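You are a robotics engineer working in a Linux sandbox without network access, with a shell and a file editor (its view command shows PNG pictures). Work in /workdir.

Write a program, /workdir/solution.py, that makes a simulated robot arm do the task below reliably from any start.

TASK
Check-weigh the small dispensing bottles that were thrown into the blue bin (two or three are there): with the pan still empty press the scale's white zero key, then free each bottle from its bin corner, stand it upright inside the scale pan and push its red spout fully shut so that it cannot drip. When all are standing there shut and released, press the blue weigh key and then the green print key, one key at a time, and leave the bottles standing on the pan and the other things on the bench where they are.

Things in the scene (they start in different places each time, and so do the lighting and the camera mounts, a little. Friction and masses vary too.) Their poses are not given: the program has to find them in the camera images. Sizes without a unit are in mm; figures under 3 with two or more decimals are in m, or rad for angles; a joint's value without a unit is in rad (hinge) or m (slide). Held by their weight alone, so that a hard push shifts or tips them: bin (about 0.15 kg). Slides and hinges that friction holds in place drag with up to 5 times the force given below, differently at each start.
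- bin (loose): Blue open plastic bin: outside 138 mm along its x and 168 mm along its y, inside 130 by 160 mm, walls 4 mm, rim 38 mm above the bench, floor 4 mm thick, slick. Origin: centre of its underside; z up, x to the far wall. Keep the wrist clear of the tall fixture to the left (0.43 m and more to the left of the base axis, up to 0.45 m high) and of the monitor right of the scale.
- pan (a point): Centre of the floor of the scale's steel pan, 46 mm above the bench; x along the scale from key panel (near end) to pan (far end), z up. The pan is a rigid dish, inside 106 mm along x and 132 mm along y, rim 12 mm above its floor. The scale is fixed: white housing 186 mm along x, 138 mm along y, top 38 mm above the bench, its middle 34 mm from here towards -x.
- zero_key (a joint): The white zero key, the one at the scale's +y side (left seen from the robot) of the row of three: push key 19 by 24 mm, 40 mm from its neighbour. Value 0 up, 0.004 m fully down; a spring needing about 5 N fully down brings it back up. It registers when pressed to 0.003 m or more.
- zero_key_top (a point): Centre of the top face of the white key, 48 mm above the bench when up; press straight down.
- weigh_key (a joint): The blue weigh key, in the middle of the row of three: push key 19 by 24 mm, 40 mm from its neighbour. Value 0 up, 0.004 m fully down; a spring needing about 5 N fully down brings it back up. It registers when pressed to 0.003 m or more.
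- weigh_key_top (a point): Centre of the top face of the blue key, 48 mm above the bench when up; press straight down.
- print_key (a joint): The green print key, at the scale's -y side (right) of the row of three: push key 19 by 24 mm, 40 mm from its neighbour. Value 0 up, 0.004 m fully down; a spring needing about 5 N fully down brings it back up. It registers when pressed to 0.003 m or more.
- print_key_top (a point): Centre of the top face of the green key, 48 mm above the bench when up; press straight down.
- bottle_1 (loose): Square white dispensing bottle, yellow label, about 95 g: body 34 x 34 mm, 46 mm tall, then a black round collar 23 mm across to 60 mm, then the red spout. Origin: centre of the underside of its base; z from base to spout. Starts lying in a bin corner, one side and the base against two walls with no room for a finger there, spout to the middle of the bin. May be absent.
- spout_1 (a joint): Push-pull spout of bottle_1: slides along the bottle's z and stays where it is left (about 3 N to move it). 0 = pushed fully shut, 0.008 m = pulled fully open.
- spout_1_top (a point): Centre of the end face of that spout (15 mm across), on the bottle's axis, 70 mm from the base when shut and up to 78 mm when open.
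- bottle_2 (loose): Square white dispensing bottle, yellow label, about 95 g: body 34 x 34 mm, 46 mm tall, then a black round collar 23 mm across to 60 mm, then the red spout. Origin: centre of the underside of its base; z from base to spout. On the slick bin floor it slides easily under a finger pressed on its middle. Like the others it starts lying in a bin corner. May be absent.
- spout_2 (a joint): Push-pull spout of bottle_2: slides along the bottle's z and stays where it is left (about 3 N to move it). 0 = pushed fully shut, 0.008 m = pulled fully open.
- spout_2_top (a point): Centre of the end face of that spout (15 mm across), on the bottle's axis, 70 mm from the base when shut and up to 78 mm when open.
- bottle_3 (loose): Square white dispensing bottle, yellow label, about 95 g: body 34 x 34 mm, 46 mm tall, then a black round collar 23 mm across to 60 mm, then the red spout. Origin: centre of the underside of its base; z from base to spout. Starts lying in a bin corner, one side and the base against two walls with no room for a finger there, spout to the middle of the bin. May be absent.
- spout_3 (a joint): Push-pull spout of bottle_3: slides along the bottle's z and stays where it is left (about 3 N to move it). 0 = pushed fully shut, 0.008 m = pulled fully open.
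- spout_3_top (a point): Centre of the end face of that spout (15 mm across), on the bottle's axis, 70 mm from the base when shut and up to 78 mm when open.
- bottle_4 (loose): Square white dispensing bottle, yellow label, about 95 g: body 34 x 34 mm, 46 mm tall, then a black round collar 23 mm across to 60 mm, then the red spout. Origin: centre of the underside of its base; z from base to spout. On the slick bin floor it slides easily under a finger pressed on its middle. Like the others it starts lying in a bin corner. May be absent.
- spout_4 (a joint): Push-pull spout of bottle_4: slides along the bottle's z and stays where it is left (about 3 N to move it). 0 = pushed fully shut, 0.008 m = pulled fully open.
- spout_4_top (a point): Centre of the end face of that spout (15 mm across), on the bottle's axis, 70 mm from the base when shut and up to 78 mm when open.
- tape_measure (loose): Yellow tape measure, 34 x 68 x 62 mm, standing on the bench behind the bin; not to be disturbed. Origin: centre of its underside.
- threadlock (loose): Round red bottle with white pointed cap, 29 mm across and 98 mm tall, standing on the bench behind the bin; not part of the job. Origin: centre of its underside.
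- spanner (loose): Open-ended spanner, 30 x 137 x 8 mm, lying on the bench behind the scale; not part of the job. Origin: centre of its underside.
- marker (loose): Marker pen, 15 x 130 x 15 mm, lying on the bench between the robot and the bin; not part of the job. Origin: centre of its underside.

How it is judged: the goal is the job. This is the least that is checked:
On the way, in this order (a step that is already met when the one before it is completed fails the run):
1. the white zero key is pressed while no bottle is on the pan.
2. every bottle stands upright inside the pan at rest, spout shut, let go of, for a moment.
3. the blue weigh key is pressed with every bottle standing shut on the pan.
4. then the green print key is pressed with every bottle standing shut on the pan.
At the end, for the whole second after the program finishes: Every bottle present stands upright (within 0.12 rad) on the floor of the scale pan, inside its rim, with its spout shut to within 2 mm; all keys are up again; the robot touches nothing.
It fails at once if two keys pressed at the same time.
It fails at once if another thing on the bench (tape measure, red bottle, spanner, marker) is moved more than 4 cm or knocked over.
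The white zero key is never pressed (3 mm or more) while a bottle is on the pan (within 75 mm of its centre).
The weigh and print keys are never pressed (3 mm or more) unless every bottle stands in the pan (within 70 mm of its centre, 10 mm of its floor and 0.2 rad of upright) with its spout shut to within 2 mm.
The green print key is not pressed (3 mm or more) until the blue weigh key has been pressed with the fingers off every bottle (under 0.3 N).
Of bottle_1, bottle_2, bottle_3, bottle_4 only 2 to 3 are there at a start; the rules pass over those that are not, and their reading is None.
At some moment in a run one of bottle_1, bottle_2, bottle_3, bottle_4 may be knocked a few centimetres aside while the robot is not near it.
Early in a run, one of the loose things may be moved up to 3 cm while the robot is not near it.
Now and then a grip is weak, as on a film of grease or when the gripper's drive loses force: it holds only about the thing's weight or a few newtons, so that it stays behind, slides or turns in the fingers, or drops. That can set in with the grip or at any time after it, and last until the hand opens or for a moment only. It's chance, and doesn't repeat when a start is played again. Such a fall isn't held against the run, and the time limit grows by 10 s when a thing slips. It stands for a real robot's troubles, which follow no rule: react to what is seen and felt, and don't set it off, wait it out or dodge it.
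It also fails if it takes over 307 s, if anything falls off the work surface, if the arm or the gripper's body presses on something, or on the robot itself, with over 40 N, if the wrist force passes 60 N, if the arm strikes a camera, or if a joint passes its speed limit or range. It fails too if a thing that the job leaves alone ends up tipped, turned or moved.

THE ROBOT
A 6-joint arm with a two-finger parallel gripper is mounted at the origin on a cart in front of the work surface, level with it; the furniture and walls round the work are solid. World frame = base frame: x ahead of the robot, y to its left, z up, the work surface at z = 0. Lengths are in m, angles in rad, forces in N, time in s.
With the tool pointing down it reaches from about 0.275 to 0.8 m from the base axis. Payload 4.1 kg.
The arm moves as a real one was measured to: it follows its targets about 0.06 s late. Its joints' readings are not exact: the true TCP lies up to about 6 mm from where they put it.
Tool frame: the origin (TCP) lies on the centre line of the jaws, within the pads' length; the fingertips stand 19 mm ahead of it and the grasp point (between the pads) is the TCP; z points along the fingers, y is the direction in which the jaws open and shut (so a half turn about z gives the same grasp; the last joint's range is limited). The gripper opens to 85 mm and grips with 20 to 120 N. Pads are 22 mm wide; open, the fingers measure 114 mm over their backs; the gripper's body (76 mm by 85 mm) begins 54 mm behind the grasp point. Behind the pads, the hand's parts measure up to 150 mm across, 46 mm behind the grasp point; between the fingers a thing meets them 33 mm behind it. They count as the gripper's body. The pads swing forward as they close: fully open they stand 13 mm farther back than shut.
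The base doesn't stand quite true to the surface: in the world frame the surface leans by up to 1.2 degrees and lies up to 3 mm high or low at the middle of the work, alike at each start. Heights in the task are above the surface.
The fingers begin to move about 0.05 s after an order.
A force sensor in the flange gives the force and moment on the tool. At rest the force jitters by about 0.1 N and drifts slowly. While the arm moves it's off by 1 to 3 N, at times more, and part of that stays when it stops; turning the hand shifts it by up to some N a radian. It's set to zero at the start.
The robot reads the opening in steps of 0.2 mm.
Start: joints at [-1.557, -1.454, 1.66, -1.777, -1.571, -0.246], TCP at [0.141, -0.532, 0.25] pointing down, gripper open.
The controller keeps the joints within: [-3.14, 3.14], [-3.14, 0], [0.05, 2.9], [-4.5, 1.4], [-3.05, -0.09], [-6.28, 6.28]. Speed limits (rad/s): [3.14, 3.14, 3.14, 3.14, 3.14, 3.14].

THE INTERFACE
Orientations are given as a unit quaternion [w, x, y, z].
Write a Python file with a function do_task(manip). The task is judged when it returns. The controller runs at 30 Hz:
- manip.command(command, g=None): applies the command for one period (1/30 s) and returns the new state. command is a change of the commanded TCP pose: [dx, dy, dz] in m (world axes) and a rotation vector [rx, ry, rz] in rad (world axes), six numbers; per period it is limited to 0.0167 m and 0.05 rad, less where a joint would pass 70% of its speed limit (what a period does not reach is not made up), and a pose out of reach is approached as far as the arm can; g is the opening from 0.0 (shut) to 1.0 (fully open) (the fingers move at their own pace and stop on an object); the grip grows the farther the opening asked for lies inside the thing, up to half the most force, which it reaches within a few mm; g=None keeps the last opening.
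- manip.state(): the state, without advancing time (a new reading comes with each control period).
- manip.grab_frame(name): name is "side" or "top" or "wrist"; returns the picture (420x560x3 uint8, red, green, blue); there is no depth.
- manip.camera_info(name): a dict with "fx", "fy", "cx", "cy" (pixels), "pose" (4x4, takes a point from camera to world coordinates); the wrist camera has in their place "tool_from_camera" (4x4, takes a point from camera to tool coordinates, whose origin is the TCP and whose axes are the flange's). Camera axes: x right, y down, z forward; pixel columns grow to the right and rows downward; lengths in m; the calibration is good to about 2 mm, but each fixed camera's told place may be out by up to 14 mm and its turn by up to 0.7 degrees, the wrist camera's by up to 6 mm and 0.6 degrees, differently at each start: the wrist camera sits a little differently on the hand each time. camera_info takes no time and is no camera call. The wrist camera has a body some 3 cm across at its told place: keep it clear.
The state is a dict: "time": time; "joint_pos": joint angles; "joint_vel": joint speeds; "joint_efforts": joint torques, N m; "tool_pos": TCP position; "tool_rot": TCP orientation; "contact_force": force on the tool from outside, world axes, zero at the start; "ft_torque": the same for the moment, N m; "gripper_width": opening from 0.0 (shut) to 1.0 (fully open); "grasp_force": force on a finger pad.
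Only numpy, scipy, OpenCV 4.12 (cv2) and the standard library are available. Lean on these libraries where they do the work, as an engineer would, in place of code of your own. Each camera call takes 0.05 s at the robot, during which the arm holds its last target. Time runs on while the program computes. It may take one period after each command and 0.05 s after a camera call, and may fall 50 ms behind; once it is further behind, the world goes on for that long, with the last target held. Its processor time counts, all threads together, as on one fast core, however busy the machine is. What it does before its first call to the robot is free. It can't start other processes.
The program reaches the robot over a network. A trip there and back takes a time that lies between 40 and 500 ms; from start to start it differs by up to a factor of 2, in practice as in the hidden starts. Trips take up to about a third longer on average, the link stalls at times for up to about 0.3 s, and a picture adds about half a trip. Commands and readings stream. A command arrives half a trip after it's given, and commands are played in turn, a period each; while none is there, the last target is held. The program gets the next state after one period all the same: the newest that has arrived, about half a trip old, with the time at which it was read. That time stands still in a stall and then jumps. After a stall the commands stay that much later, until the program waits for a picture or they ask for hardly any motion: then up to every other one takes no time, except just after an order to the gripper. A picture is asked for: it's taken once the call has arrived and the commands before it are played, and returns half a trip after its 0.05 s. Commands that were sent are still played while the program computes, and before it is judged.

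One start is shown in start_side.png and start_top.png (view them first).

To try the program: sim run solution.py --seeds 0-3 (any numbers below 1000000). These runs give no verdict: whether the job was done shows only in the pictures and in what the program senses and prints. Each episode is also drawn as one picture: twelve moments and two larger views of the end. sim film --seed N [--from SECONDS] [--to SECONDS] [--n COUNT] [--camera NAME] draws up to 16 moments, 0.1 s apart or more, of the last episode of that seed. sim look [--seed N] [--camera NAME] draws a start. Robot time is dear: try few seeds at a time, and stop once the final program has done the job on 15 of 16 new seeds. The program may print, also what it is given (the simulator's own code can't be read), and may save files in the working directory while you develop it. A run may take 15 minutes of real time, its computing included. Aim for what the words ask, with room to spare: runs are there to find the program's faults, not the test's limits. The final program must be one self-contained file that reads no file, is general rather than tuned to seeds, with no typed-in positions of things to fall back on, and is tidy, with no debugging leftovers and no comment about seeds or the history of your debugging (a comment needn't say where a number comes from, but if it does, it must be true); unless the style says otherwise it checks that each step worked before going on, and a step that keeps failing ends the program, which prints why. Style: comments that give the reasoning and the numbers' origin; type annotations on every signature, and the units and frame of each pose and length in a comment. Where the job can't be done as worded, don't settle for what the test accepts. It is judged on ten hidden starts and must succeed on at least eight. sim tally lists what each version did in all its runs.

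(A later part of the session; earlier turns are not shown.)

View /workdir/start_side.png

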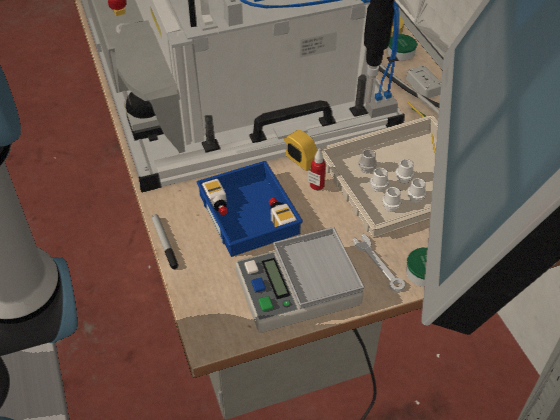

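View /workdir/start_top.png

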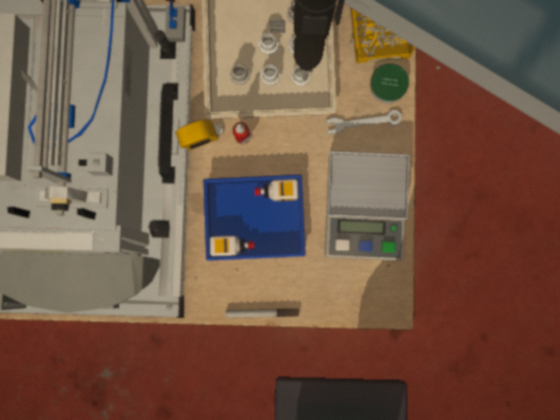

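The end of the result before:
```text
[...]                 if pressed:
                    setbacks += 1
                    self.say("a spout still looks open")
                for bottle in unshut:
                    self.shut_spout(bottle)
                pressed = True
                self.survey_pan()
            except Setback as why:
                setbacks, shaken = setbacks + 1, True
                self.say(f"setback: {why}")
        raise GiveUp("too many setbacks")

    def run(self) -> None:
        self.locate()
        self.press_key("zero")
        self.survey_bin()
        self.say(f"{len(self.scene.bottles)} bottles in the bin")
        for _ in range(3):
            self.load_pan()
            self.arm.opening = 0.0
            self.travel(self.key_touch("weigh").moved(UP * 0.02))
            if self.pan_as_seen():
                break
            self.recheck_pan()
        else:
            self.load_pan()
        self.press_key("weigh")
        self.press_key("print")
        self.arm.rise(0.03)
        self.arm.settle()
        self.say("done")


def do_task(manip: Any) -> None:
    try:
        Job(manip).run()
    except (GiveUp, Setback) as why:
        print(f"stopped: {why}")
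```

```bash
cd /workdir && sed -n 85,175p p5_job.py; cat dbg.py; cat replay.py mont.py
```

```bash
cd /workdir && cat p2_vision.py
```

```bash
cd /workdir && cat p3_arm.py p4_plan.py
```

```bash
cd /workdir && sim film --seed 103 --from 40 --to 48 --n 12 --camera wrist
```

```text
            views.append(self.picture())
        return views

    def record(self, views: Sequence[View], region: Pose, half: Sequence[float]) -> int:
        """Replaces what is known within `half` (m) of the frame `region`; returns how many bottles are there."""
        finder = BottleFinder(views)
        found = [laid_flat(bottle) for bottle in finder.find_all(self.scene.bench, region, half)]
        # A standing bottle shows no label from straight above; it is kept if its cap is still in place.
        self.scene.bottles = found + [
            old for old in self.scene.bottles
            if ((np.abs(region.inverse().apply(old.middle)[:2]) > half).any() or finder.still_shows(old))
            and all(old.boxes.gap(new.boxes)[0] > -0.005 for new in found)]
        return len(found)

    def survey_bin(self) -> None:
        """Two views from above the bin's inside. If the bin has been moved, they are taken again."""
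        for _ in range(3):
            before = self.scene.bin
            views = self.stereo(*(self.aim(before.apply([x, y, 0.03]), before.yaw, 0.2, 0.25, 290, 135)
                                  .moved(before.rot[:, 1] * y) for x, y in ((-0.008, -0.018), (0.008, 0.018))))
            self.scene.bin = fit_bin(views, before.pos[2])
            if np.linalg.norm(self.scene.bin.pos - before.pos) < 0.02:
                break
        self.count = min(3, max(self.count, self.record(views, self.scene.bin, BIN_HALF + 0.02)))

    def survey_pan(self) -> None:
        """Two views from the keys' side, slanted so that standing bottles show their labels."""
        pan = self.scene.pan
        views = self.stereo(*(self.aim(pan.apply([0, 0, 0.035]), pan.yaw - side * 0.35, 0.68, 0.22, 290, 140)
                              for side in (-1, 1)))
        self.record(views, pan, PAN_HALF + 0.03)

    def search(self) -> None:
        """Looks for a missing bottle: on the pan, in the bin, then on the bench around them."""
        scene = self.scene
        between = (scene.bin.pos + scene.pan.pos) / 2
        spots = [between, scene.bin.pos + 0.03 * UP] + [
            between + (x, y, 0.0) for x, y in ((-0.09, -0.05), (0.07, 0.0), (-0.09, 0.09), (0.05, 0.08))]
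        looks = [self.survey_pan, self.survey_bin] + [partial(self.survey_bench, spot) for spot in spots]
        for look in looks * 2:
            look()
            if len(scene.bottles) >= self.count:
                return
        raise GiveUp(f"can find only {len(scene.bottles)} of the {self.count} bottles")

    def survey_bench(self, centre: Array) -> None:
        """Two views of the bench round the world point `centre` (m); adds the bottles not yet known."""
        # A slant shows standing bottles' labels, but near the base the arm cannot fold far enough for one.
        tilt = np.clip(4.0 * (np.linalg.norm(centre[:2]) - 0.41), 0.1, 0.55)
        views = self.stereo(*(self.aim(centre, 0.0, tilt, 0.28, 290, 135).moved(np.array([0, y, 0]))
                              for y in (-0.04, 0.04)))
        for bottle in BottleFinder(views).find_all(self.scene.bench, level_pose(centre, 0.0), (0.10, 0.15)):
            # The yellow tape measure beside the red bottle can half pass for a bottle, so be stricter here.
            if bottle.match > 0.8 and all(np.linalg.norm(bottle.middle - old.middle) > 0.025
                                          for old in self.scene.bottles):
                self.scene.bottles.append(laid_flat(bottle))

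    def pan_as_seen(self) -> bool:
        """Checks with the side camera, which needs no move, that the standing bottles have not been knocked."""
        standing = [bottle for bottle in self.scene.bottles if self.scene.stands_in_pan(bottle)]
        if not standing or self.side_error is None:
            return True
        view = self.picture("side")
        view.centre = view.centre + self.side_error
        return all(BottleFinder.cap_offset(view, bottle) < 0.007 for bottle in standing)

    def recheck_pan(self) -> None:
        """Surveys the pan after an alarm from the side camera; if nothing had moved, stops heeding that camera."""
        self.say("a bottle on the pan seems to have moved")
        before = [bottle.middle for bottle in self.scene.bottles]
        self.survey_pan()
        if all(any(np.linalg.norm(bottle.middle - middle) < 0.003 for bottle in self.scene.bottles)
               for middle in before):
            self.side_error = None

    def look_in_hand(self) -> Hold:
        """Checks the held bottle by the opening and the wrist camera, and updates its pose if it has slipped."""
        finder = BottleFinder([self.picture()])
        if self.arm.width < 0.012:      # narrower than the spout
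            self.held = None
            return Hold.GONE
        tool, held = self.arm.tool, self.held
        expected = Bottle(tool @ held, self.held_spout, 0.0)
        seen = finder.refine(expected.pose, trust=0.004)
        # The cap is close to the camera and shows any slip across the line of sight; depth needs the label.
        sunk = seen.match > 0.8 and np.linalg.norm(seen.middle - expected.middle) > 0.007
        if finder.still_shows(expected) and not sunk:
            return Hold.FIRM if self.arm.state["grasp_force"] > WEAK_GRIP else Hold.SLIPPED
        if seen.match < 0.8:
            # Between the pads it can only slide in, and turn about, the jaws' plane.
            turns = Rotation.from_euler("y", np.arange(-104, 105, 8)[:, None], degrees=True).as_matrix()


import pickle as _pk
_shots=[]; _log=[]
def _wrap(cls,name,after):
    f=getattr(cls,name)
    def g(self,*a,**k):
        r=f(self,*a,**k); after(self,r,*a,**k); return r
    setattr(cls,name,g)
def _f(x,n=1): return np.round(np.asarray(x,float),n).tolist()
def _desc(b,fr):
    r=b.pose.rot
    return f"{_f(fr.inverse().apply(b.pose.pos)*1e3)} lean {np.degrees(b.lean):.1f} hd {np.degrees(np.arctan2(r[1,2],r[0,2])-fr.yaw):.1f} s {b.spout*1e3:.1f} m {b.match:.2f}"
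_J=[None]
_wrap(BottleFinder,'find_all',lambda s,r,bench,reg,half:print(f"   [{len(_shots)-1}] t={_J[0].arm.state['time']:.1f} at {_f(reg.pos*1e3)} {np.degrees(reg.yaw):.1f}: "+" | ".join(_desc(b,reg) for b in r)))
_last=[None]
_wrap(BottleFinder,'refine',lambda s,r,g,trust=0.02: trust<0.01 and print(f"   [{len(_shots)-1}] refine d={_f(_J[0].arm.tool.rot.T@(r.middle-g.apply([0,0,.026]))*1e3)} rot={_f(np.degrees(_J[0].arm.tool.rot.T@Rotation.from_matrix(r.pose.rot@g.rot.T).as_rotvec()))} m={r.match:.2f} w={_J[0].arm.width*1e3:.1f} gf={_J[0].arm.state['grasp_force']:.0f}"))
_wrap(Arm,'press',lambda s,r,force,lowest,limit:print(f"   press t={s.state['time']:.1f} F={force} z={r and round(r*1e3,1)} above lowest {r and round((r-lowest)*1e3,1)}"))
_wrap(Arm,'step',lambda s,r,t:_log.append(np.r_[s.state['time'],t.pos,s.state['tool_pos'],s.state['contact_force'],s.push,s.width,s.state['grasp_force'],s.state['joint_pos']]))
_wrap(Arm,'drag',lambda s,r,sh,force:print('   drag',_f(sh*1e3),_f([l[10] for l in _log[-int(1.5*np.linalg.norm(sh)/0.04*30+18)::6]])))
_wrap(Job,'pan_as_seen',lambda s,r:print('   side check',r))
0 and _wrap(BottleFinder,'still_shows',lambda s,r,b:print('   cap offset',_f([1e3*s.cap_offset(v,b) for v in s.views])))
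_wrap(Job,'look_in_hand',lambda s,r:r is Hold.FIRM or print('   hold',r,s.held and round(np.degrees(upright_tilt(s.held)))))
class _M:
    def __init__(s,m): s.m=m; s.command=m.command; s.state=m.state; s.camera_info=m.camera_info
    def grab_frame(s,n):
        im=s.m.grab_frame(n); _shots.append(dict(name=n,im=im if len(_shots)<88 else im[:1],info=s.m.camera_info(n),s=s.m.state(),mount=(_J[0].mount.rot,_J[0].mount.pos))); return im
def do_task(manip):
    j=_J[0]=Job(_M(manip)); tag='r%d'%int(abs(manip.camera_info('top')['pose'][0,3])*1e5); print(tag)
    if 'hook' in globals(): hook(j)
    try: j.run()
    except (GiveUp,Setback) as why: print('stopped:',why)
    finally: _pk.dump(dict(shots=_shots,log=np.array(_log)),open(f'd/{tag}.pkl','wb'))
from t1 import *
import sys
def load(tag):
    S=pickle.load(open(f'd/{tag}.pkl','rb'))['shots']
    return S,[mk(s,Pose(*s['mount']))[0] if s['name']=='wrist' else None for s in S]
if __name__=='__main__':
  S,V=load(sys.argv[1]); ims=[]
  for i in map(int,sys.argv[2].split(',')):
    t0=time.process_time(); vis.GOOD_MATCH=0.3
    bs=BottleFinder([V[i-1],V[i]]).find_all(0.002,level_pose([0.55,0.12,0],0),(0.25,0.25))
    print(i,round(time.process_time()-t0,2),' | '.join(f"{b.pose.pos*1e3} l{np.degrees(b.lean):.0f} s{b.spout*1e3:.1f} m{b.match:.2f}" for b in bs))
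    ims.append(np.hstack([draw(S[k]['im'],V[k],bs) for k in (i-1,i)]))
  cv2.imwrite('m.png',np.vstack(ims[-2:]))
import sys,pickle,cv2,numpy as np
d=pickle.load(open(f'd/{sys.argv[1]}.pkl','rb'))
idx=[int(i) for i in sys.argv[2].split(',')]
ims=[]
for i in idx:
    im=d['shots'][i]['im'][...,::-1].copy(); cv2.putText(im,str(i),(5,20),0,0.7,(0,255,255),2); ims.append(im)
while len(ims)%3: ims.append(ims[0]*0)
cv2.imwrite(sys.argv[3] if len(sys.argv)>3 else 'm.png',np.vstack([np.hstack(ims[i:i+3]) for i in range(0,len(ims),3)]))
```

```text
# -------------------------------------------------------------------------------------------- vision

class View:
    """One picture, its camera (camera frame to world) and its pixels sorted by colour.
    The colour tests are ratios, so that shadows and the light's strength drop out."""

    def __init__(self, image: Array, info: dict[str, Any], camera: Pose, tool: Pose) -> None:
        self.camera, self.tool = camera, tool
        self.focal = np.array([info["fx"], info["fy"]])
        self.centre = np.array([info["cx"], info["cy"]])
        r, g, b = cv2.split(image.astype(np.float32))
        value = np.maximum(np.maximum(r, g), np.maximum(b, 30.0))
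        least = np.minimum(np.minimum(r, g), b)
        # Glare adds a smooth veil. Label and cap each have a channel near zero, so beside a bottle the darkest
        # value around measures it. Less is taken off for red, or the reddish floor would pass for a cap.
        veil = np.minimum(cv2.blur(cv2.erode(cv2.blur(least, (3, 3)), np.ones((51, 51))), (25, 25)), 70.0)
        self.red = cv2.medianBlur((r - np.maximum(g, b)) / np.maximum(value - 0.3 * veil, 30.0), 3) > 0.58
        self.yellow = (np.minimum(r, g) - b) / np.maximum(value - veil, 30.0) > 0.45
        self.green = (g - np.maximum(r, b)) / value > 0.28
        self.blue = np.minimum(b - r, 2 * (b - g)) / value > 0.35
        self.pale = (least / value > 0.62) & (value > 65)
        self.black = (value < 115) & ~(self.red | self.yellow | self.blue)    # loose enough for glare
        # The black fingers fill the lower part of a wrist picture.
        dark = self.black & (value < 80)
        dark[:230] = False
        self.hidden = grow(cv2.morphologyEx(dark.astype(np.uint8), cv2.MORPH_OPEN, np.ones((9, 9))), 4)
        self.hidden[[0, 1, -2, -1]] = self.hidden[:, [0, 1, -2, -1]] = True

    def project(self, points: Array) -> Array:
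        """Pixels (..., 2) of world points (..., 3) m."""
        seen = (points - self.camera.pos) @ self.camera.rot
        return seen[..., :2] / np.maximum(seen[..., 2:], 1e-3) * self.focal + self.centre

    def lift(self, pixels: Array, height: float | Array) -> Array:
        """World points (m) where the pixels' rays meet the world height `height` (m)."""
        flat = (pixels - self.centre) / self.focal
        rays = np.concatenate([flat, np.ones_like(flat[..., :1])], axis=-1) @ self.camera.rot.T
        return self.camera.pos + rays * ((height - self.camera.pos[2]) / rays[..., 2])[..., None]


def grow(mask: Array, pixels: int) -> Array:
    return cv2.dilate(mask.astype(np.uint8), np.ones((2 * pixels + 1,) * 2)) > 0


def blur(mask: Array, sigma: float) -> Array:
    return cv2.GaussianBlur(mask.astype(np.float32), (0, 0), sigma)


def nearest(image: Array, pixels: Array) -> Array:
    """Image values at `pixels` (..., 2); points outside the picture read its border."""
    u = np.clip(np.rint(pixels[..., 0]), 0, image.shape[1] - 1).astype(int)
    v = np.clip(np.rint(pixels[..., 1]), 0, image.shape[0] - 1).astype(int)
    return image[v, u]


def outlines(mask: Array) -> list[Array]:
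    """Outer contours (n, 2) of the mask's blobs, in pixels."""
    found, _ = cv2.findContours(mask.astype(np.uint8), cv2.RETR_EXTERNAL, cv2.CHAIN_APPROX_NONE)
    return [contour[:, 0] for contour in found if len(contour) >= 12]


def area_at(view: View, outline: Array, height: float) -> float:
    """Area (m^2) of the convex hull of a pixel outline lying at world height `height` (m)."""
    return cv2.contourArea(cv2.convexHull(view.lift(outline, height)[:, :2].astype(np.float32)))


def find_keys(view: View) -> Array | None:
    """Pixels (2, 2) of the blue and the green key: two key-sized blobs a key pitch apart."""
    def blobs(mask: Array) -> Iterator[Array]:
        for outline in outlines(mask):
            if 2.2e-4 < area_at(view, outline, KEY_TOP) < 9e-4:     # a key's top is 4.6e-4 m^2
                moments = cv2.moments(outline)
                if moments["m00"] > 0:
                    yield np.array([moments["m10"], moments["m01"]]) / moments["m00"]

    def pitch_error(pair: Array) -> float:
        return abs(np.linalg.norm(np.diff(view.lift(pair, KEY_TOP), axis=0)) - KEY_PITCH)

    pairs = [np.array(pair) for pair in product(blobs(view.blue), blobs(view.green))]
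    return min((pair for pair in pairs if pitch_error(pair) < 0.007), key=pitch_error, default=None)


def fit_keys(views: Sequence[View], mount: Pose) -> tuple[Pose, Pose]:
    """Bundle adjustment on the two coloured keys. `mount` is the told wrist camera pose (camera to tool).
    Returns the corrected mount and the pan frame (pan to world)."""
    sightings = [(view, pixels) for view in views if (pixels := find_keys(view)) is not None]
    if len(sightings) < 5:
        raise GiveUp("the wrist camera saw the keys too seldom to calibrate")

    def unpack(x: Array) -> tuple[Pose, Pose]:
        camera = Pose(Rotation.from_rotvec(x[3:6]).as_matrix() @ mount.rot, mount.pos + x[:3])
        return camera, level_pose(x[6:9], x[9])

    def residuals(x: Array) -> Array:
        camera, row = unpack(x)
        keys = row.apply([[0, 0, 0], [0, -KEY_PITCH, 0]])
        errors = []
        for view, pixels in sightings:
            view.camera = view.tool @ camera
            errors.append((view.project(keys) - pixels).ravel() / 0.7)
        # The priors are the mounting errors that the task sheet allows.
        return np.concatenate(errors + [x[:3] / 0.006, x[3:6] / 0.01])

    start = np.r_[np.zeros(6), sightings[0][0].lift(sightings[0][1][0], KEY_TOP), 0.0]
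    fit = least_squares(residuals, start, x_scale=0.01)
    fit = least_squares(residuals, fit.x, x_scale=0.01, loss="cauchy", f_scale=1.5)
    if np.median(np.abs(fit.fun)) > 1.5:
        raise GiveUp("the wrist camera's views of the keys do not agree")
    camera, row = unpack(fit.x)
    return camera, level_pose(row.apply([KEYS_TO_PAN, 0, KEY_BLOB_DEPTH + PAN_FLOOR - KEY_TOP]), row.yaw)


def bin_outline(view: View, rim_height: float) -> Array:
    """Pixel outline of the largest blue blob, which must be about the bin's size at `rim_height` (m, world)."""
    outline = max(outlines(view.blue), key=cv2.contourArea, default=None)
    if outline is None or not 0.008 < area_at(view, outline, rim_height) < 0.045:   # the rim spans 0.023 m^2
        raise GiveUp("cannot see the bin")
    return outline


def find_bystanders(top: View, bin_centre: Array) -> Boxes:
    """Boxes (world, m) round the red bottle and the yellow tape measure, which stand behind the bin at
    `bin_centre` (world, m). The other loose things are flat and lie below the hand's paths."""
    spans = []
    for mask, height in ((top.red, 0.098), (top.yellow, 0.062)):
        for outline in outlines(mask):
            points = top.lift(outline, height / 2)
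            (x0, y0, _), (x1, y1, _) = points.min(axis=0), points.max(axis=0)
            x, y, _ = points.mean(axis=0) - bin_centre
            compact = all(0.018 < size < 0.11 for size in (x1 - x0, y1 - y0))     # unlike shadows on the wood
            if compact and x > BIN_HALF[0] + 0.03 and abs(y) < 0.15:
                spans.append((x0, x1, y0, y1, 0.0, height + 0.005))
    return Boxes.spanning(*spans)


def fit_bin(views: Sequence[View], bench: float) -> Pose:
    """Bin frame (bin to world) from wrist views taken above its inside, where the blue blob's outline is
    the rim's outer edge. `bench` is the expected world height (m) of its underside."""
    edges = [bin_outline(view, bench + BIN_RIM) for view in views]
    edges = [edge[~nearest(view.hidden, edge)][::3] for view, edge in zip(views, edges)]

    def rim_points(underside: float) -> Array:
        return np.concatenate([view.lift(edge, underside + LIP_HEIGHT) for view, edge in zip(views, edges)])

    def residuals(x: Array) -> Array:
        local = level_pose(x[:3], x[3]).inverse().apply(rim_points(x[2]))
        return (np.abs(local[:, :2]) - LIP_HALF).max(axis=1)

    centre, (length, width), degrees = cv2.minAreaRect(rim_points(bench)[:, :2].astype(np.float32))
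    yaw = np.radians(degrees) + (np.pi / 2 if length > width else 0.0)
    start = [*centre, bench, (yaw + np.pi / 2) % np.pi - np.pi / 2]
    fit = least_squares(residuals, start, loss="cauchy", f_scale=0.001, x_scale=[0.01, 0.01, 0.01, 0.1])
    return level_pose(fit.x[:3], fit.x[3])


@dataclass(frozen=True, eq=False)
class Bottle:
    """A bottle as seen: pose (bottle to world), how far its spout is open (m), and match in 0..1."""
    pose: Pose
    spout: float
    match: float

    @property
    def middle(self) -> Array:
        """About its centre of mass; world, m."""
        return self.pose.apply([0, 0, MIDDLE])

    @property
    def lean(self) -> float:
        """Angle (rad) from upright."""
        return float(np.arccos(np.clip(self.pose.rot[2, 2], -1, 1)))

    @property
    def boxes(self) -> Boxes:
        return BOTTLE_BOXES.at(self.pose)


def on_faces(spots: Sequence[tuple[float, float]]) -> tuple[Array, Array]:
    """Points (m) and normals, bottle frame, of the (across, z) spots repeated on all four side faces."""
    turns = [level_pose(np.zeros(3), quarter * np.pi / 2) for quarter in range(4)]
    points = np.concatenate([turn.apply([(BODY_HALF, across, z) for across, z in spots]) for turn in turns])
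    return points, np.repeat([turn.rot[:, 0] for turn in turns], len(spots), axis=0)


YELLOW_SPOTS = on_faces(list(product((-0.008, 0.0, 0.008), (0.011, 0.016, 0.021))))
WHITE_SPOTS = on_faces(list(product((-0.009, 0.009), (0.0035, 0.038))))
LABEL_EDGES = on_faces(list(product(np.linspace(-0.009, 0.009, 5), np.ravel(LABEL_BANDS)))
                       + list(product((-LABEL_HALF, LABEL_HALF), (*np.linspace(0.010, 0.022, 6), 0.031))))
COLLAR_RING = np.array([(0.009 * np.cos(a), 0.009 * np.sin(a), 0.056) for a in np.arange(12) * np.pi / 6])
GOOD_MATCH = 0.65


class BottleFinder:
    """Fits the bottle's model, four labels and a red cap, to one or more wrist views."""

    def __init__(self, views: Sequence[View]) -> None:
        self.views = views
        self.soft = [[blur(mask, 1.5) for mask in (view.yellow, view.pale, view.red)] for view in views]
        self.edge_distance = [self.signed_distance(view.yellow) for view in views]
        self.behind_wall = [grow(view.blue, 2) for view in views]     # there the bin may cut a label off

    @staticmethod
    def signed_distance(mask: Array) -> Array:
        """Pixels to the mask's edge, negative inside."""
        outside, inside = (cv2.distanceTransform(m.astype(np.uint8), cv2.DIST_L2, 5) for m in (~mask, mask))
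        return cv2.GaussianBlur(np.where(mask, 0.5 - inside, outside - 0.5), (0, 0), 0.8)

    @staticmethod
    def facing(view: View, spots: tuple[Array, Array], rots: Array, origins: Array) -> tuple[Array, Array]:
        """For poses (k, 3, 3), (k, 3) m in the world: the spots' pixels, and a weight that falls to zero
        as a face turns edge-on or goes behind the fingers."""
        points, normals = (part @ rots.swapaxes(1, 2) for part in spots)
        points = points + origins[:, None]
        sight = view.camera.pos - points
        cosine = (sight * normals).sum(axis=2) / np.linalg.norm(sight, axis=2)
        pixels = view.project(points)
        return pixels, np.maximum(cosine - 0.1, 0) * ~nearest(view.hidden, pixels)

    def colour_score(self, rots: Array, origins: Array) -> Array:
        """A quick rating in 0..1 of how well each pose (k, 3, 3), (k, 3) m in the world explains the colours."""
        score = np.ones(len(rots))
        for colour, spots in enumerate((YELLOW_SPOTS, WHITE_SPOTS)):
            hits, total = 0.0, 0.03 * len(spots[0]) / 4   # the start value penalises poses with little in sight
            for view, soft in zip(self.views, self.soft):
                pixels, weight = self.facing(view, spots, rots, origins)
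                hits += (nearest(soft[colour], pixels) * weight).sum(axis=1)
                total += weight.sum(axis=1)
            score *= (hits / total) ** (1.0, 0.5)[colour]
        return score * np.sqrt(self.redness(origins + rots[:, :, 2] * (CAP_CENTRE + SPOUT_TRAVEL / 2)))

    def redness(self, points: Array) -> Array:
        """Share of red at the world points (..., 3) m, averaged over the views."""
        return np.mean([nearest(soft[2], view.project(points)) for view, soft in zip(self.views, self.soft)], axis=0)

    def refine(self, guess: Pose, trust: float = 0.02) -> Bottle:
        """Pulls the label edges and the cap onto the pictures, starting from `guess` (bottle to world).
        `trust` (m) is how far off that guess is thought to be. The match is the share of the label edges in
        sight that end up on an edge of yellow; other yellow things lack the stripe and fall well short."""
        def unpack(x: Array) -> Pose:
            rot = Rotation.from_rotvec(x[3:6] / 0.03).as_matrix() @ guess.rot     # turns scaled to m
            return Pose(rot, guess.apply([0, 0, MIDDLE]) + x[:3] - rot[:, 2] * MIDDLE)

        def edge_errors(pose: Pose) -> Array:
            points = pose.apply(LABEL_EDGES[0])
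            return np.concatenate([map_coordinates(distance, view.project(points).T[::-1], order=1, mode="nearest")
                                   for view, distance in zip(self.views, self.edge_distance)])

        def residuals(x: Array) -> Array:
            pose = unpack(x)
            errors = [x[:6] / trust, x[6:] / SPOUT_TRAVEL - 0.5, edge_errors(pose) * np.sqrt(weights)]
            for view, spot in zip(self.views, cap_spots):
                if spot is not None:        # the cap counts as four edge points
                    errors.append(np.tile(view.project(pose.apply([0, 0, CAP_CENTRE + x[6]])) - spot, 4))
            return np.concatenate(errors)

        x = np.zeros(7)
        spouts = np.linspace(0, SPOUT_TRAVEL, 9)
        for tolerance in (4.0, 1.5, 0.8):                         # pixels
            pose, weights = unpack(x), np.empty(0)
            for view, blocked in zip(self.views, self.behind_wall):
                pixels, weight = self.facing(view, LABEL_EDGES, pose.rot[None], pose.pos[None])
                weights = np.r_[weights, weight[0] * ~nearest(blocked, pixels[0])]
            if tolerance > 1:       # the last pass keeps the spout where the fit has put it
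                red = self.redness(pose.apply(np.outer(CAP_CENTRE + spouts, UP)))
                x[6] = np.average(spouts, weights=red ** 2 + 1e-3)
            cap_spots = [self.cap_pixel(view, pose.apply([0, 0, CAP_CENTRE + x[6]])) for view in self.views]
            x = least_squares(residuals, x, loss="cauchy", f_scale=tolerance, x_scale=0.001, max_nfev=12,
                              ftol=1e-3).x
        pose = unpack(x)
        agreement = weights @ (np.abs(edge_errors(pose)) < 1.3) / (weights.sum() + 0.5)
        plausible = -0.003 < x[6] < SPOUT_TRAVEL + 0.003 and self.has_collar(pose)
        return Bottle(pose, x[6], agreement * plausible * np.sqrt(self.redness(pose.apply([0, 0, CAP_CENTRE + x[6]]))))

    def has_collar(self, pose: Pose) -> bool:
        """Whether a bottle at `pose` (bottle to world) shows black where its collar would be."""
        collar = pose.apply(COLLAR_RING)
        return any(nearest(view.black, view.project(collar)).mean() > 0.3 for view in self.views)

    @staticmethod
    def cap_pixel(view: View, cap: Array) -> Array | None:
        """Centre of the red patch at the expected cap centre (world, m), by mean shift. The 9 mm window
        keeps out the cap of a bottle lying head to head with this one."""
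        radius = 0.009 * view.focal[0] / np.linalg.norm(cap - view.camera.pos)
        red = np.argwhere(view.red)[:, ::-1]
        pixel = view.project(cap)
        for _ in range(4):
            near = red[np.linalg.norm(red - pixel, axis=1) < radius]
            if len(near) < 0.6 * radius ** 2:
                return None
            pixel = near.mean(axis=0)
        return pixel

    def still_shows(self, bottle: Bottle) -> bool:
        """Whether the bottle's cap is in its place in every view, to within about 3 mm."""
        return all(self.cap_offset(view, bottle) < 0.003 for view in self.views)

    @staticmethod
    def cap_offset(view: View, bottle: Bottle) -> float:
        """How far (m, across the line of sight) the red patch is from the bottle's cap; inf if there is none."""
        cap = bottle.pose.apply([0, 0, CAP_CENTRE + bottle.spout])
        pixel = BottleFinder.cap_pixel(view, cap)
        if pixel is None:
            return np.inf
        return np.linalg.norm(pixel - view.project(cap)) * np.linalg.norm(cap - view.camera.pos) / view.focal[0]

    def best_of(self, rots: Array, origins: Array) -> Bottle | None:
        """Refines the best few of the poses (k, 3, 3), (k, 3) m in the world; None if none fits."""
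        score = self.colour_score(rots, origins)
        fits = []
        for k in np.argsort(-score)[:3]:
            if score[k] > 0.25 and not any(fit.match > 0.85 for fit in fits):
                fits.append(self.refine(Pose(rots[k], origins[k])))
        return max((fit for fit in fits if fit.match > GOOD_MATCH), key=lambda fit: fit.match, default=None)

    def caps(self, bench: float) -> Iterator[Array]:
        """World points (m), up to 14 cm above the bench height `bench` (m), that are red in both views."""
        heights = bench + np.arange(-0.005, 0.145, 0.002)
        first, second = self.views
        _, blob, stats, _ = cv2.connectedComponentsWithStats(first.red.astype(np.uint8))
        depth = cv2.GaussianBlur(-self.signed_distance(first.red), (0, 0), 2.0)
        # One peak per cap, even where two caps merge into one blob.
        peaks = (depth > 2.0) & (depth == cv2.dilate(depth, np.ones((11, 11))))
        other = blur(second.red, 4.0)
        for pixel in cv2.connectedComponentsWithStats(peaks.astype(np.uint8))[3][1:]:
            ray = first.lift(pixel, heights)
            for point in ray[find_peaks(nearest(other, second.project(ray)), height=0.3, distance=6)[0]]:
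                pixel_size = (point - first.camera.pos) @ first.camera.rot[:, 2] / first.focal[0]
                if stats[nearest(blob, pixel), cv2.CC_STAT_AREA] * pixel_size ** 2 < 6e-4:    # a cap is 2e-4 m^2
                    yield point

    def find_all(self, bench: float, region: Pose, half: Sequence[float]) -> list[Bottle]:
        """Bottles in any attitude whose middle is within `half` (m, x and y) of the frame `region`."""
        # (heading, angle from upright, roll): standing, lying flat, and propped on something.
        attitudes = [(heading, 0, 0) for heading in range(0, 90, 15)]
        attitudes += [(heading, 90, 0) for heading in range(0, 360, 6)]
        attitudes += product(range(0, 360, 12), (20, 40, 60, 75, 90, 105), (0, 30, 60))
        rots = Rotation.from_euler("ZYZ", attitudes, degrees=True).as_matrix()

        def beyond(point: Array) -> float:
            return (np.abs(region.inverse().apply(point)[:2]) - half).max()

        fits: list[Bottle] = []
        for cap in self.caps(bench):
            explained = any(np.linalg.norm(fit.pose.apply([0, 0, CAP_CENTRE + fit.spout]) - cap) < 0.006
                            for fit in fits)
            if beyond(cap) < 0.05 and not explained:
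                fit = self.best_of(rots, cap - rots[:, :, 2] * (CAP_CENTRE + SPOUT_TRAVEL / 2))
                if fit is not None and fit.middle[2] > bench + 0.008:
                    fits.append(fit)
        bottles: list[Bottle] = []
        for fit in sorted(fits, key=lambda fit: -fit.match):
            if all(fit.boxes.gap(other.boxes)[0] > -0.005 for other in bottles):
                bottles.append(fit)
        return [bottle for bottle in bottles if beyond(bottle.middle) < 0]
```

```text
# ----------------------------------------------------------------------------------------------- arm

PERIOD = 1 / 30
# Measured by pressing a key against its stop, the stiffest case seen, N/m: force per metre that the target
# lies beyond the first touch, and per metre that it lies beyond the position read back.
CONTACT_STIFFNESS = 15e3
SERVO_STIFFNESS = 28e3


class Setback(Exception):
    """A step did not work; the job looks again and carries on from what it sees."""


def blend(start: HandPose, goal: HandPose, share: float) -> HandPose:
    """The pose a `share` of the way from start to goal. Yaw is not wrapped, so the last joint never winds up."""
    return HandPose(start.pos + share * (goal.pos - start.pos), start.yaw + share * (goal.yaw - start.yaw),
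                    start.tilt + share * (goal.tilt - start.tilt))


def eased(duration: float) -> Array:
    """Shares of a path, one per period, starting and ending at rest; peak speed is 1.5 times the mean."""
    time = np.linspace(0, 1, int(duration / PERIOD) + 3)[1:]
    return time * time * (3 - 2 * time)


class Arm:
    """Streams targets to the controller and keeps track of the last one sent (world frame)."""

    def __init__(self, manip: Any) -> None:
        self.manip = manip
        self.state = manip.state()
        self.sent = self.tool
        self.target = HandPose(self.sent.pos, self.sent.yaw)
        self.opening = FULL_OPENING     # as last ordered, m
        self.tare = 0.0                 # upward force (N) read when touching nothing

    @property
    def tool(self) -> Pose:
        """Tool to world, as read."""
        return Pose(Rotation.from_quat(self.state["tool_rot"], scalar_first=True).as_matrix(),
                    np.array(self.state["tool_pos"]))

    @property
    def width(self) -> float:
        """Opening as read, m."""
        return self.state["gripper_width"] * FULL_OPENING

    @property
    def push(self) -> float:
        """Upward force on the tool since the last taring, N."""
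        return self.state["contact_force"][2] - self.tare

    def step(self, target: HandPose) -> None:
        pose = target.pose
        turn = Rotation.from_matrix(pose.rot @ self.sent.rot.T).as_rotvec()
        self.state = self.manip.command(np.r_[pose.pos - self.sent.pos, turn], self.opening / FULL_OPENING)
        self.target, self.sent = target, pose

    def move(self, goal: HandPose, speed: float = 0.35) -> None:
        """Straight move with a peak `speed` (m/s); also keeps within 1.2 rad/s, 1 m/s^2 and 4 rad/s^2."""
        start, distance = self.target, np.linalg.norm(goal.pos - self.target.pos)
        angle = np.hypot(goal.yaw - start.yaw, goal.tilt - start.tilt)
        # A steep tilt folds the arm near its base, where joint 4 turns about three times as far as the hand.
        folding = abs(max(goal.tilt, 0.4) - max(start.tilt, 0.4))
        duration = max(1.5 * distance / speed, 1.5 * angle / 1.2, np.sqrt(6 * distance), np.sqrt(1.5 * angle),
                       3.5 * folding)
        for share in eased(duration):
            self.step(blend(start, goal, share))

    def settle(self) -> None:
        """Waits for the arm to reach its target. If it stops well short with nothing in its way, the controller
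        has clipped a command: the pose read becomes the record of what was sent and the rest is sent again."""
        goal = self.target

        def within(distance: float) -> bool:
            tool = self.tool        # turns count as their effect 0.15 m from the TCP, where the camera is
            return max(np.linalg.norm(tool.pos - goal.pos), 0.15 * np.abs(tool.rot - self.sent.rot).max()) < distance

        for _ in range(3):
            for _ in range(60):
                if within(0.0002):
                    return
                self.step(goal)
            if np.linalg.norm(self.state["contact_force"]) > 15.0:      # the sensor's own offset reaches about 9 N
                raise Setback("the hand has run into something")
            if within(0.0015):
                return
            self.sent = self.tool
            yaw = goal.yaw + (self.sent.yaw - goal.yaw + np.pi) % (2 * np.pi) - np.pi
            self.target = HandPose(self.sent.pos, yaw, float(np.arcsin(self.sent.rot[2, 0])))
            self.move(goal, 0.05)
        raise GiveUp("the arm does not reach its target")

    def set_fingers(self, opening: float) -> None:
        """Orders `opening` (m) and waits until the fingers are there or have stopped on something."""
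        self.opening = opening
        first = before = self.width
        since = self.state["time"]
        for _ in range(90):
            self.step(self.target)
            if abs(self.width - opening) < 0.0012:
                return
            if abs(self.width - before) > 0.0003:
                before, since = self.width, self.state["time"]
            elif abs(self.width - first) > 0.002 and self.state["time"] - since > 0.25:
                return

    def press(self, force: float, lowest: float, limit: float) -> float | None:
        """Goes straight down until the tool is pushed back with `force` (N) and holds that force. Returns the
        TCP's world height (m) there, or None if it reached the height `lowest` (m) freely.

        Readings come late and the arm is stiff, so a fixed speed would overshoot. Instead the target only
        leads the last position read by as much as would give `limit` (N) against a hard stop right there.
        That bounds the force whatever the network does. The arm is softer at long reach, so while readings
        keep coming the target also creeps on at 0.7 mm/s, about 10 N/s at most."""
        self.settle()
        readings = []
        for _ in range(5):
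            self.step(self.target)
            readings.append(self.state["contact_force"][2])
        self.tare = float(np.mean(readings))
        last = self.state["time"]
        for _ in range(600):
            z, push = self.state["tool_pos"][2], max(self.push, 0.0)
            if push >= force:
                self.step(self.target.at_height(z - force / SERVO_STIFFNESS))
                return z
            if z < lowest + 3e-4:
                return None
            lead = (limit - push) / CONTACT_STIFFNESS + push / SERVO_STIFFNESS
            creep = 0.0007 * PERIOD * (self.state["time"] > last)
            last, before = self.state["time"], self.target.pos[2]
            ahead = max(z - lead, before - 0.015 * PERIOD, lowest - push / SERVO_STIFFNESS)
            self.step(self.target.at_height(min(ahead, before - creep)))
        raise Setback("a press neither met its force nor reached its depth")

    def drag(self, shift: Array, force: float) -> None:
        """Moves by `shift` (m, world, level) while pressing down with `force` (N). The height follows the
        force slowly, to ride the bench's lean without chasing the late readings."""
        start, last = self.target, self.state["time"]
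        sink = force / CONTACT_STIFFNESS / 2    # about half of the force is there from `press`
        for share in np.r_[np.zeros(10), eased(1.5 * np.linalg.norm(shift) / 0.04), np.ones(6)]:
            if self.state["time"] > last:
                sink = np.clip(sink + 0.05 * (force - self.push) / CONTACT_STIFFNESS, -0.004, 0.003)
                last = self.state["time"]
            self.step(start.moved(share * shift - UP * sink))

    def rise(self, distance: float) -> None:
        """Straight up by `distance` (m)."""
        self.move(self.target.moved(UP * distance), 0.15)


# ------------------------------------------------------------------------------------------ planning

GRASP_OPENING = 0.046       # 6 mm a side round the 34 mm body
RELEASE_OPENING = 0.044
CLEARANCE = 0.003           # least planned gap, m; about twice the error of the fits
STEEPEST_TILT = np.radians(66)      # leaning farther, the wrist would come down near the cart
MOST_LEAN_AWAY = 0.2        # beyond the work the bench is crowded, up to the wrist's height
# Where bottles should stand (pan x, y in m), in order. The hand comes from the keys' side, so the far two
# go first, and the right one before the left because the bin is on the left.
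SLOTS = np.array([(0.024, -0.032), (0.024, 0.032), (-0.026, 0.0)])


@dataclass(frozen=True)
class Grip:
    """A hold on the body's side faces. The bottle is upright when the hand is tilted by `upright_tilt` (rad).
    The TCP is `along` (m) from the base and `off_axis` (m) from the axis towards the hand."""
    upright_tilt: float
    along: float
    off_axis: float


# With these a bottle can be stood in the pan at once: two leaning holds and one from the spout's end.
# They keep the fingertips 4 mm off the bin's floor and the pan's rim, and the spout out of the palm.
STANDING_GRIPS = (Grip(np.radians(60), 0.035, 0.009), Grip(np.radians(65), 0.035, 0.009), Grip(0.0, 0.050, 0.0))
# Straight down on a lying bottle. This needs least room, but the bottle has to be laid down again.
CROSS_GRIP = Grip(np.pi / 2, 0.027, 0.007)


@dataclass(frozen=True)
class Grasp:
    bottle: Bottle
    grip: Grip
    hand: HandPose

    @property
    def held(self) -> Pose:
        """Bottle to tool."""
        return self.hand.pose.inverse() @ self.bottle.pose


@dataclass(frozen=True)
class Slide:
    """`touch` puts the fingertips on the bottle's middle; `shift` is level, world, m."""
    bottle: Bottle
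    touch: HandPose
    shift: Array
    merit: float


def grasps(bottle: Bottle, grip: Grip) -> Iterator[Grasp]:
    """The ways of taking `grip` with the jaws level and the hand within 37 degrees of straight down."""
    axis = bottle.pose.rot[:, 2]
    normals = bottle.pose.rot[:, :2].T
    for jaw in np.r_[normals, -normals]:
        if abs(jaw[2]) > np.abs(normals[:, 2]).min() + 0.1:
            continue
        forward = np.cross(jaw, UP) / np.linalg.norm(jaw[:2])
        elevation = np.arctan2(axis[2], axis @ forward)
        tilt = grip.upright_tilt - np.pi / 2 + elevation
        outward = np.cos(elevation) * UP - np.sin(elevation) * forward
        hand = HandPose(bottle.pose.pos + axis * grip.along + outward * grip.off_axis,
                        float(np.arctan2(forward[1], forward[0])), tilt)
        if abs(tilt) < 0.65 and hand.lean_away < MOST_LEAN_AWAY:
            yield Grasp(bottle, grip, hand)


def upright_tilt(held: Pose) -> float:
    """Hand tilt (rad) that stands a held bottle (bottle to tool) upright."""
    return float(np.arctan2(held.rot[0, 2], -held.rot[2, 2]))


def level_grid(frame: Pose, half: Sequence[float], step: float) -> Array:
    """Level world shifts (k, 3) m on a grid along the frame's axes, out to `half` (m); zero is among them."""
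    x, y = (step * np.arange(-int(size / step), int(size / step) + 1) for size in half)
    return np.array([(i, j, 0.0) for i, j in product(x, y)]) @ frame.rot.T


def laid_flat(bottle: Bottle) -> Bottle:
    """Takes the fit's noise out of a bottle that stands or lies on a face: up to 5 degrees in the direction
    of its axis and 12 degrees in all, since the roll is fitted less well."""
    rot = bottle.pose.rot
    column = np.abs(rot[2]).argmax()
    if min(bottle.lean, abs(bottle.lean - np.pi / 2)) > np.radians(5) or abs(rot[2, column]) < np.cos(np.radians(12)):
        return bottle
    rot = Rotation.align_vectors([UP * np.sign(rot[2, column])], [rot[:, column]])[0].as_matrix() @ rot
    return replace(bottle, pose=Pose(rot, bottle.middle - rot[:, 2] * MIDDLE))


@dataclass
class Scene:
    """What is known of the bench: the pan and bin frames (to world), the bottles not in the hand, and boxes
    (world) round the things to be left alone."""
    pan: Pose
    bin: Pose
    bottles: list[Bottle]
    bystanders: Boxes

    @property
    def bench(self) -> float:
        """World height (m) of the bench between the bin and the scale."""
        return (self.pan.pos[2] - PAN_FLOOR + self.bin.pos[2]) / 2

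    def in_bin(self, bottle: Bottle) -> bool:
        return bool((np.abs(self.bin.inverse().apply(bottle.middle)[:2]) < BIN_HALF).all())

    def over_pan(self, bottle: Bottle) -> bool:
        return bool((np.abs(self.pan.inverse().apply(bottle.middle)[:2]) < PAN_HALF + 0.01).all())

    def stands_in_pan(self, bottle: Bottle) -> bool:
        """Upright on the pan's floor. Standing partly on the 12 mm rim would lean or lift it well beyond this."""
        base = self.pan.inverse().apply(bottle.pose.pos)
        return bool(bottle.lean < 0.1 and abs(base[2]) < 0.005 and (np.abs(base[:2]) < PAN_HALF - 0.012).all())

    def slot_error(self, bottle: Bottle) -> float:
        """Distance (m) from the nearest slot on the pan."""
        return np.linalg.norm(SLOTS - self.pan.inverse().apply(bottle.middle)[:2], axis=1).min()

    def without(self, bottle: Bottle) -> Scene:
        return replace(self, bottles=[other for other in self.bottles if other is not bottle])

    def obstacles(self) -> Boxes:
        """Everything that stands up from the bench or the bin's floor; world frame."""
        boxes = FIXTURE + OVERHEAD + self.bystanders + BIN_WALLS.at(self.bin) + (PAN_WALLS + SCALE_BOXES).at(self.pan)
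        return sum((bottle.boxes for bottle in self.bottles), boxes)

    def floors(self) -> Boxes:
        """The bench and the bin's floor; world frame."""
        x, y = BIN_HALF
        return Boxes.spanning((-1, 1, -1, 1, -0.05, 0.0), (-x, x, -y, y, 0.0, BIN_WALL)).at(self.bin)

    def plan_grasp(self, bottle: Bottle, grips: Sequence[Grip]) -> Grasp | None:
        """The deepest grasp with room for the hand; it may be up to 8 mm shallower to clear a floor or rim."""
        boxes = self.without(bottle).obstacles() + self.floors()
        for lift, grip in product((0.0, 0.002, 0.004, 0.008), grips):
            for grasp in sorted(grasps(bottle, grip), key=lambda grasp: abs(grasp.hand.yaw)):
                hand = grasp.hand.moved(UP * lift)
                if hand_boxes(GRASP_OPENING).at(hand.pose).gap(boxes)[0] > CLEARANCE:
                    return Grasp(bottle, grip, hand)
        return None

    def plan_slide(self, bottle: Bottle, grips: Sequence[Grip]) -> Slide | None:
        """Where to drag a bottle lying flat so that one of the grips fits with most room."""
        axis = bottle.pose.rot[:, 2]
        if abs(axis[2]) > 0.15:
            return None
        # The heading is the grasp's, so that the camera points to the spout and away from the near end wall.
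        touch = HandPose(bottle.middle + UP * (BODY_HALF + FINGERTIP), float(np.arctan2(axis[1], axis[0])))
        boxes, shifts = self.without(bottle).obstacles(), level_grid(self.bin, (0.09, 0.09), 0.005)
        moving = bottle.boxes.at(level_pose(UP * 0.004, 0.0)) + hand_boxes(0.0).at(touch.pose)
        # It starts against two walls, so the way counts as free if it gets no more than 1 mm tighter.
        tightest = min(moving.gap(boxes)[0], 0.002) - 0.001
        for share in (1.0, 0.75, 0.5, 0.25):
            shifts = shifts[moving.gap(boxes, shifts * share) > tightest]
        best = None
        for rank, grip in enumerate(grips):
            for grasp in grasps(bottle, grip):
                room = hand_boxes(GRASP_OPENING).at(grasp.hand.pose).gap(boxes, shifts)
                merit = np.minimum(room, 0.012) - 0.04 * np.linalg.norm(shifts, axis=1) - 0.001 * rank
                merit[(room < CLEARANCE + 0.001) | ~shifts.any(axis=1)] = -np.inf
                if merit.max() > (-np.inf if best is None else best.merit):
                    best = Slide(bottle, touch, shifts[merit.argmax()], merit.max())
        return best

    def plan_placing(self, held: Pose) -> HandPose | None:
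        """Hand pose that stands the held bottle (bottle to tool) on the pan's floor: at the first free slot,
        or else wherever there is room."""
        tilt = np.clip(upright_tilt(held), -0.3, STEEPEST_TILT)
        if abs(tilt - upright_tilt(held)) > 0.15:       # a bottle let go leaning this much still rocks upright
            return None
        spots = np.r_[np.c_[SLOTS, np.zeros(3)], level_grid(level_pose(np.zeros(3), 0.0), PAN_HALF - 0.02, 0.004)]
        detour = (np.linalg.norm(spots[:, None, :2] - SLOTS, axis=2) + [0.0, 0.003, 0.012]).min(axis=1)
        shifts = spots @ self.pan.rot.T
        beside = sum((bottle.boxes for bottle in self.bottles), PAN_WALLS.at(self.pan))
        best, best_merit = None, -np.inf
        for turn in np.radians([0, -20, 20, -45, 45, -90]):
            yaw = self.pan.yaw + turn
            hand = HandPose(self.pan.pos - hand_rotation(yaw, tilt) @ held.pos, yaw, tilt)
            hand_room = hand_boxes(RELEASE_OPENING).at(hand.pose).gap(self.obstacles(), shifts)
            bottle_room = BOTTLE_BOXES.at(hand.pose @ held).gap(beside, shifts)
            merit = np.minimum(np.minimum(hand_room, bottle_room / 2), 0.004) - 0.1 * detour - 0.003 * abs(turn)
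            merit[(hand_room < 0.0015) | (bottle_room < CLEARANCE)] = -np.inf
            if merit.max() > best_merit:
                best, best_merit = hand.moved(shifts[merit.argmax()]), merit.max()
        return best

    def plan_laying(self, held: Pose) -> HandPose:
        """Hand pose that sets the held bottle (bottle to tool) on the roomiest part of the bin's floor,
        best with its spout to the right, away from the fixture."""
        upright = upright_tilt(held)
        tilt = np.clip(upright if upright < np.pi / 4 else upright - np.pi / 2, -0.7, 0.7)
        shifts, boxes = level_grid(self.bin, BIN_HALF - BODY_HALF, 0.004), self.obstacles()
        options = []
        for turn, cost in ((-np.pi / 2, 0.0), (np.pi / 2, 0.006), (0.0, 0.008)):
            hand = HandPose(np.zeros(3), self.bin.yaw + turn, tilt)
            if hand.lean_away > MOST_LEAN_AWAY:
                continue
            bottle = BOTTLE_BOXES.at(hand.pose @ held)
            underside = (bottle.centre[:, 2] - (np.abs(bottle.axes[:, 2]) * bottle.half).sum(axis=1)).min()
            hand = hand.moved(self.bin.pos + UP * (BIN_WALL - underside) - bottle.centre[0] * [1, 1, 0])
            room = (hand_boxes(GRASP_OPENING).at(hand.pose) + BOTTLE_BOXES.at(hand.pose @ held)).gap(boxes, shifts)
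            merit = np.minimum(room, 0.012) - 0.01 * np.linalg.norm(shifts, axis=1) - cost * (room > CLEARANCE) / 2
            options.append((merit.max(), hand.moved(shifts[merit.argmax()])))
        return max(options, key=lambda option: option[0])[1]

    def route(self, start: HandPose, goal: HandPose, carried: Boxes) -> list[HandPose]:
        """Waypoints for the `carried` boxes (tool frame): straight if that is clear, else over the top as low
        as will do, if need be with the hand pointing down while it turns."""
        boxes = self.obstacles()

        def room(path: Sequence[HandPose]) -> float:
            poses = [blend(a, b, share) for a, b in pairwise(path) for share in np.linspace(0, 1, 2 + int(
                np.linalg.norm(b.pos - a.pos) / 0.015 + np.hypot(b.yaw - a.yaw, b.tilt - a.tilt) / 0.15))]
            if any(pose.lean_away > MOST_LEAN_AWAY + 0.1 for pose in poses):
                return -np.inf
            return min(carried.at(pose.pose).gap(boxes)[0] for pose in poses)

        wanted = min(0.008, room([start, start]) - 0.001, room([goal, goal]) - 0.001)
        if room([start, goal]) >= wanted:
            return [goal]
        # Places to turn: on the way, between bin and scale (clear of the fixture), or over the keys (clear of
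        # what hangs over the back of the bench).
        pivots = ((start.pos + goal.pos) / 2, (self.bin.pos + self.pan.pos) / 2, self.pan.apply([-KEYS_TO_PAN, 0, 0]))
        for z in max(start.pos[2], goal.pos[2]) + np.arange(0.0, 0.11, 0.02):
            first, last = start.at_height(z), goal.at_height(z)
            turns = [[HandPose(pivot, end.yaw).at_height(z) for end in (start, goal)] for pivot in pivots]
            for path in ([first, *turn, last] for turn in [[], *turns]):
                if room(path) >= wanted:
                    return [*path, goal]
        raise Setback("no clear way for the hand")
```

```text
picture: /workdir/pics/part_2_103.png
```

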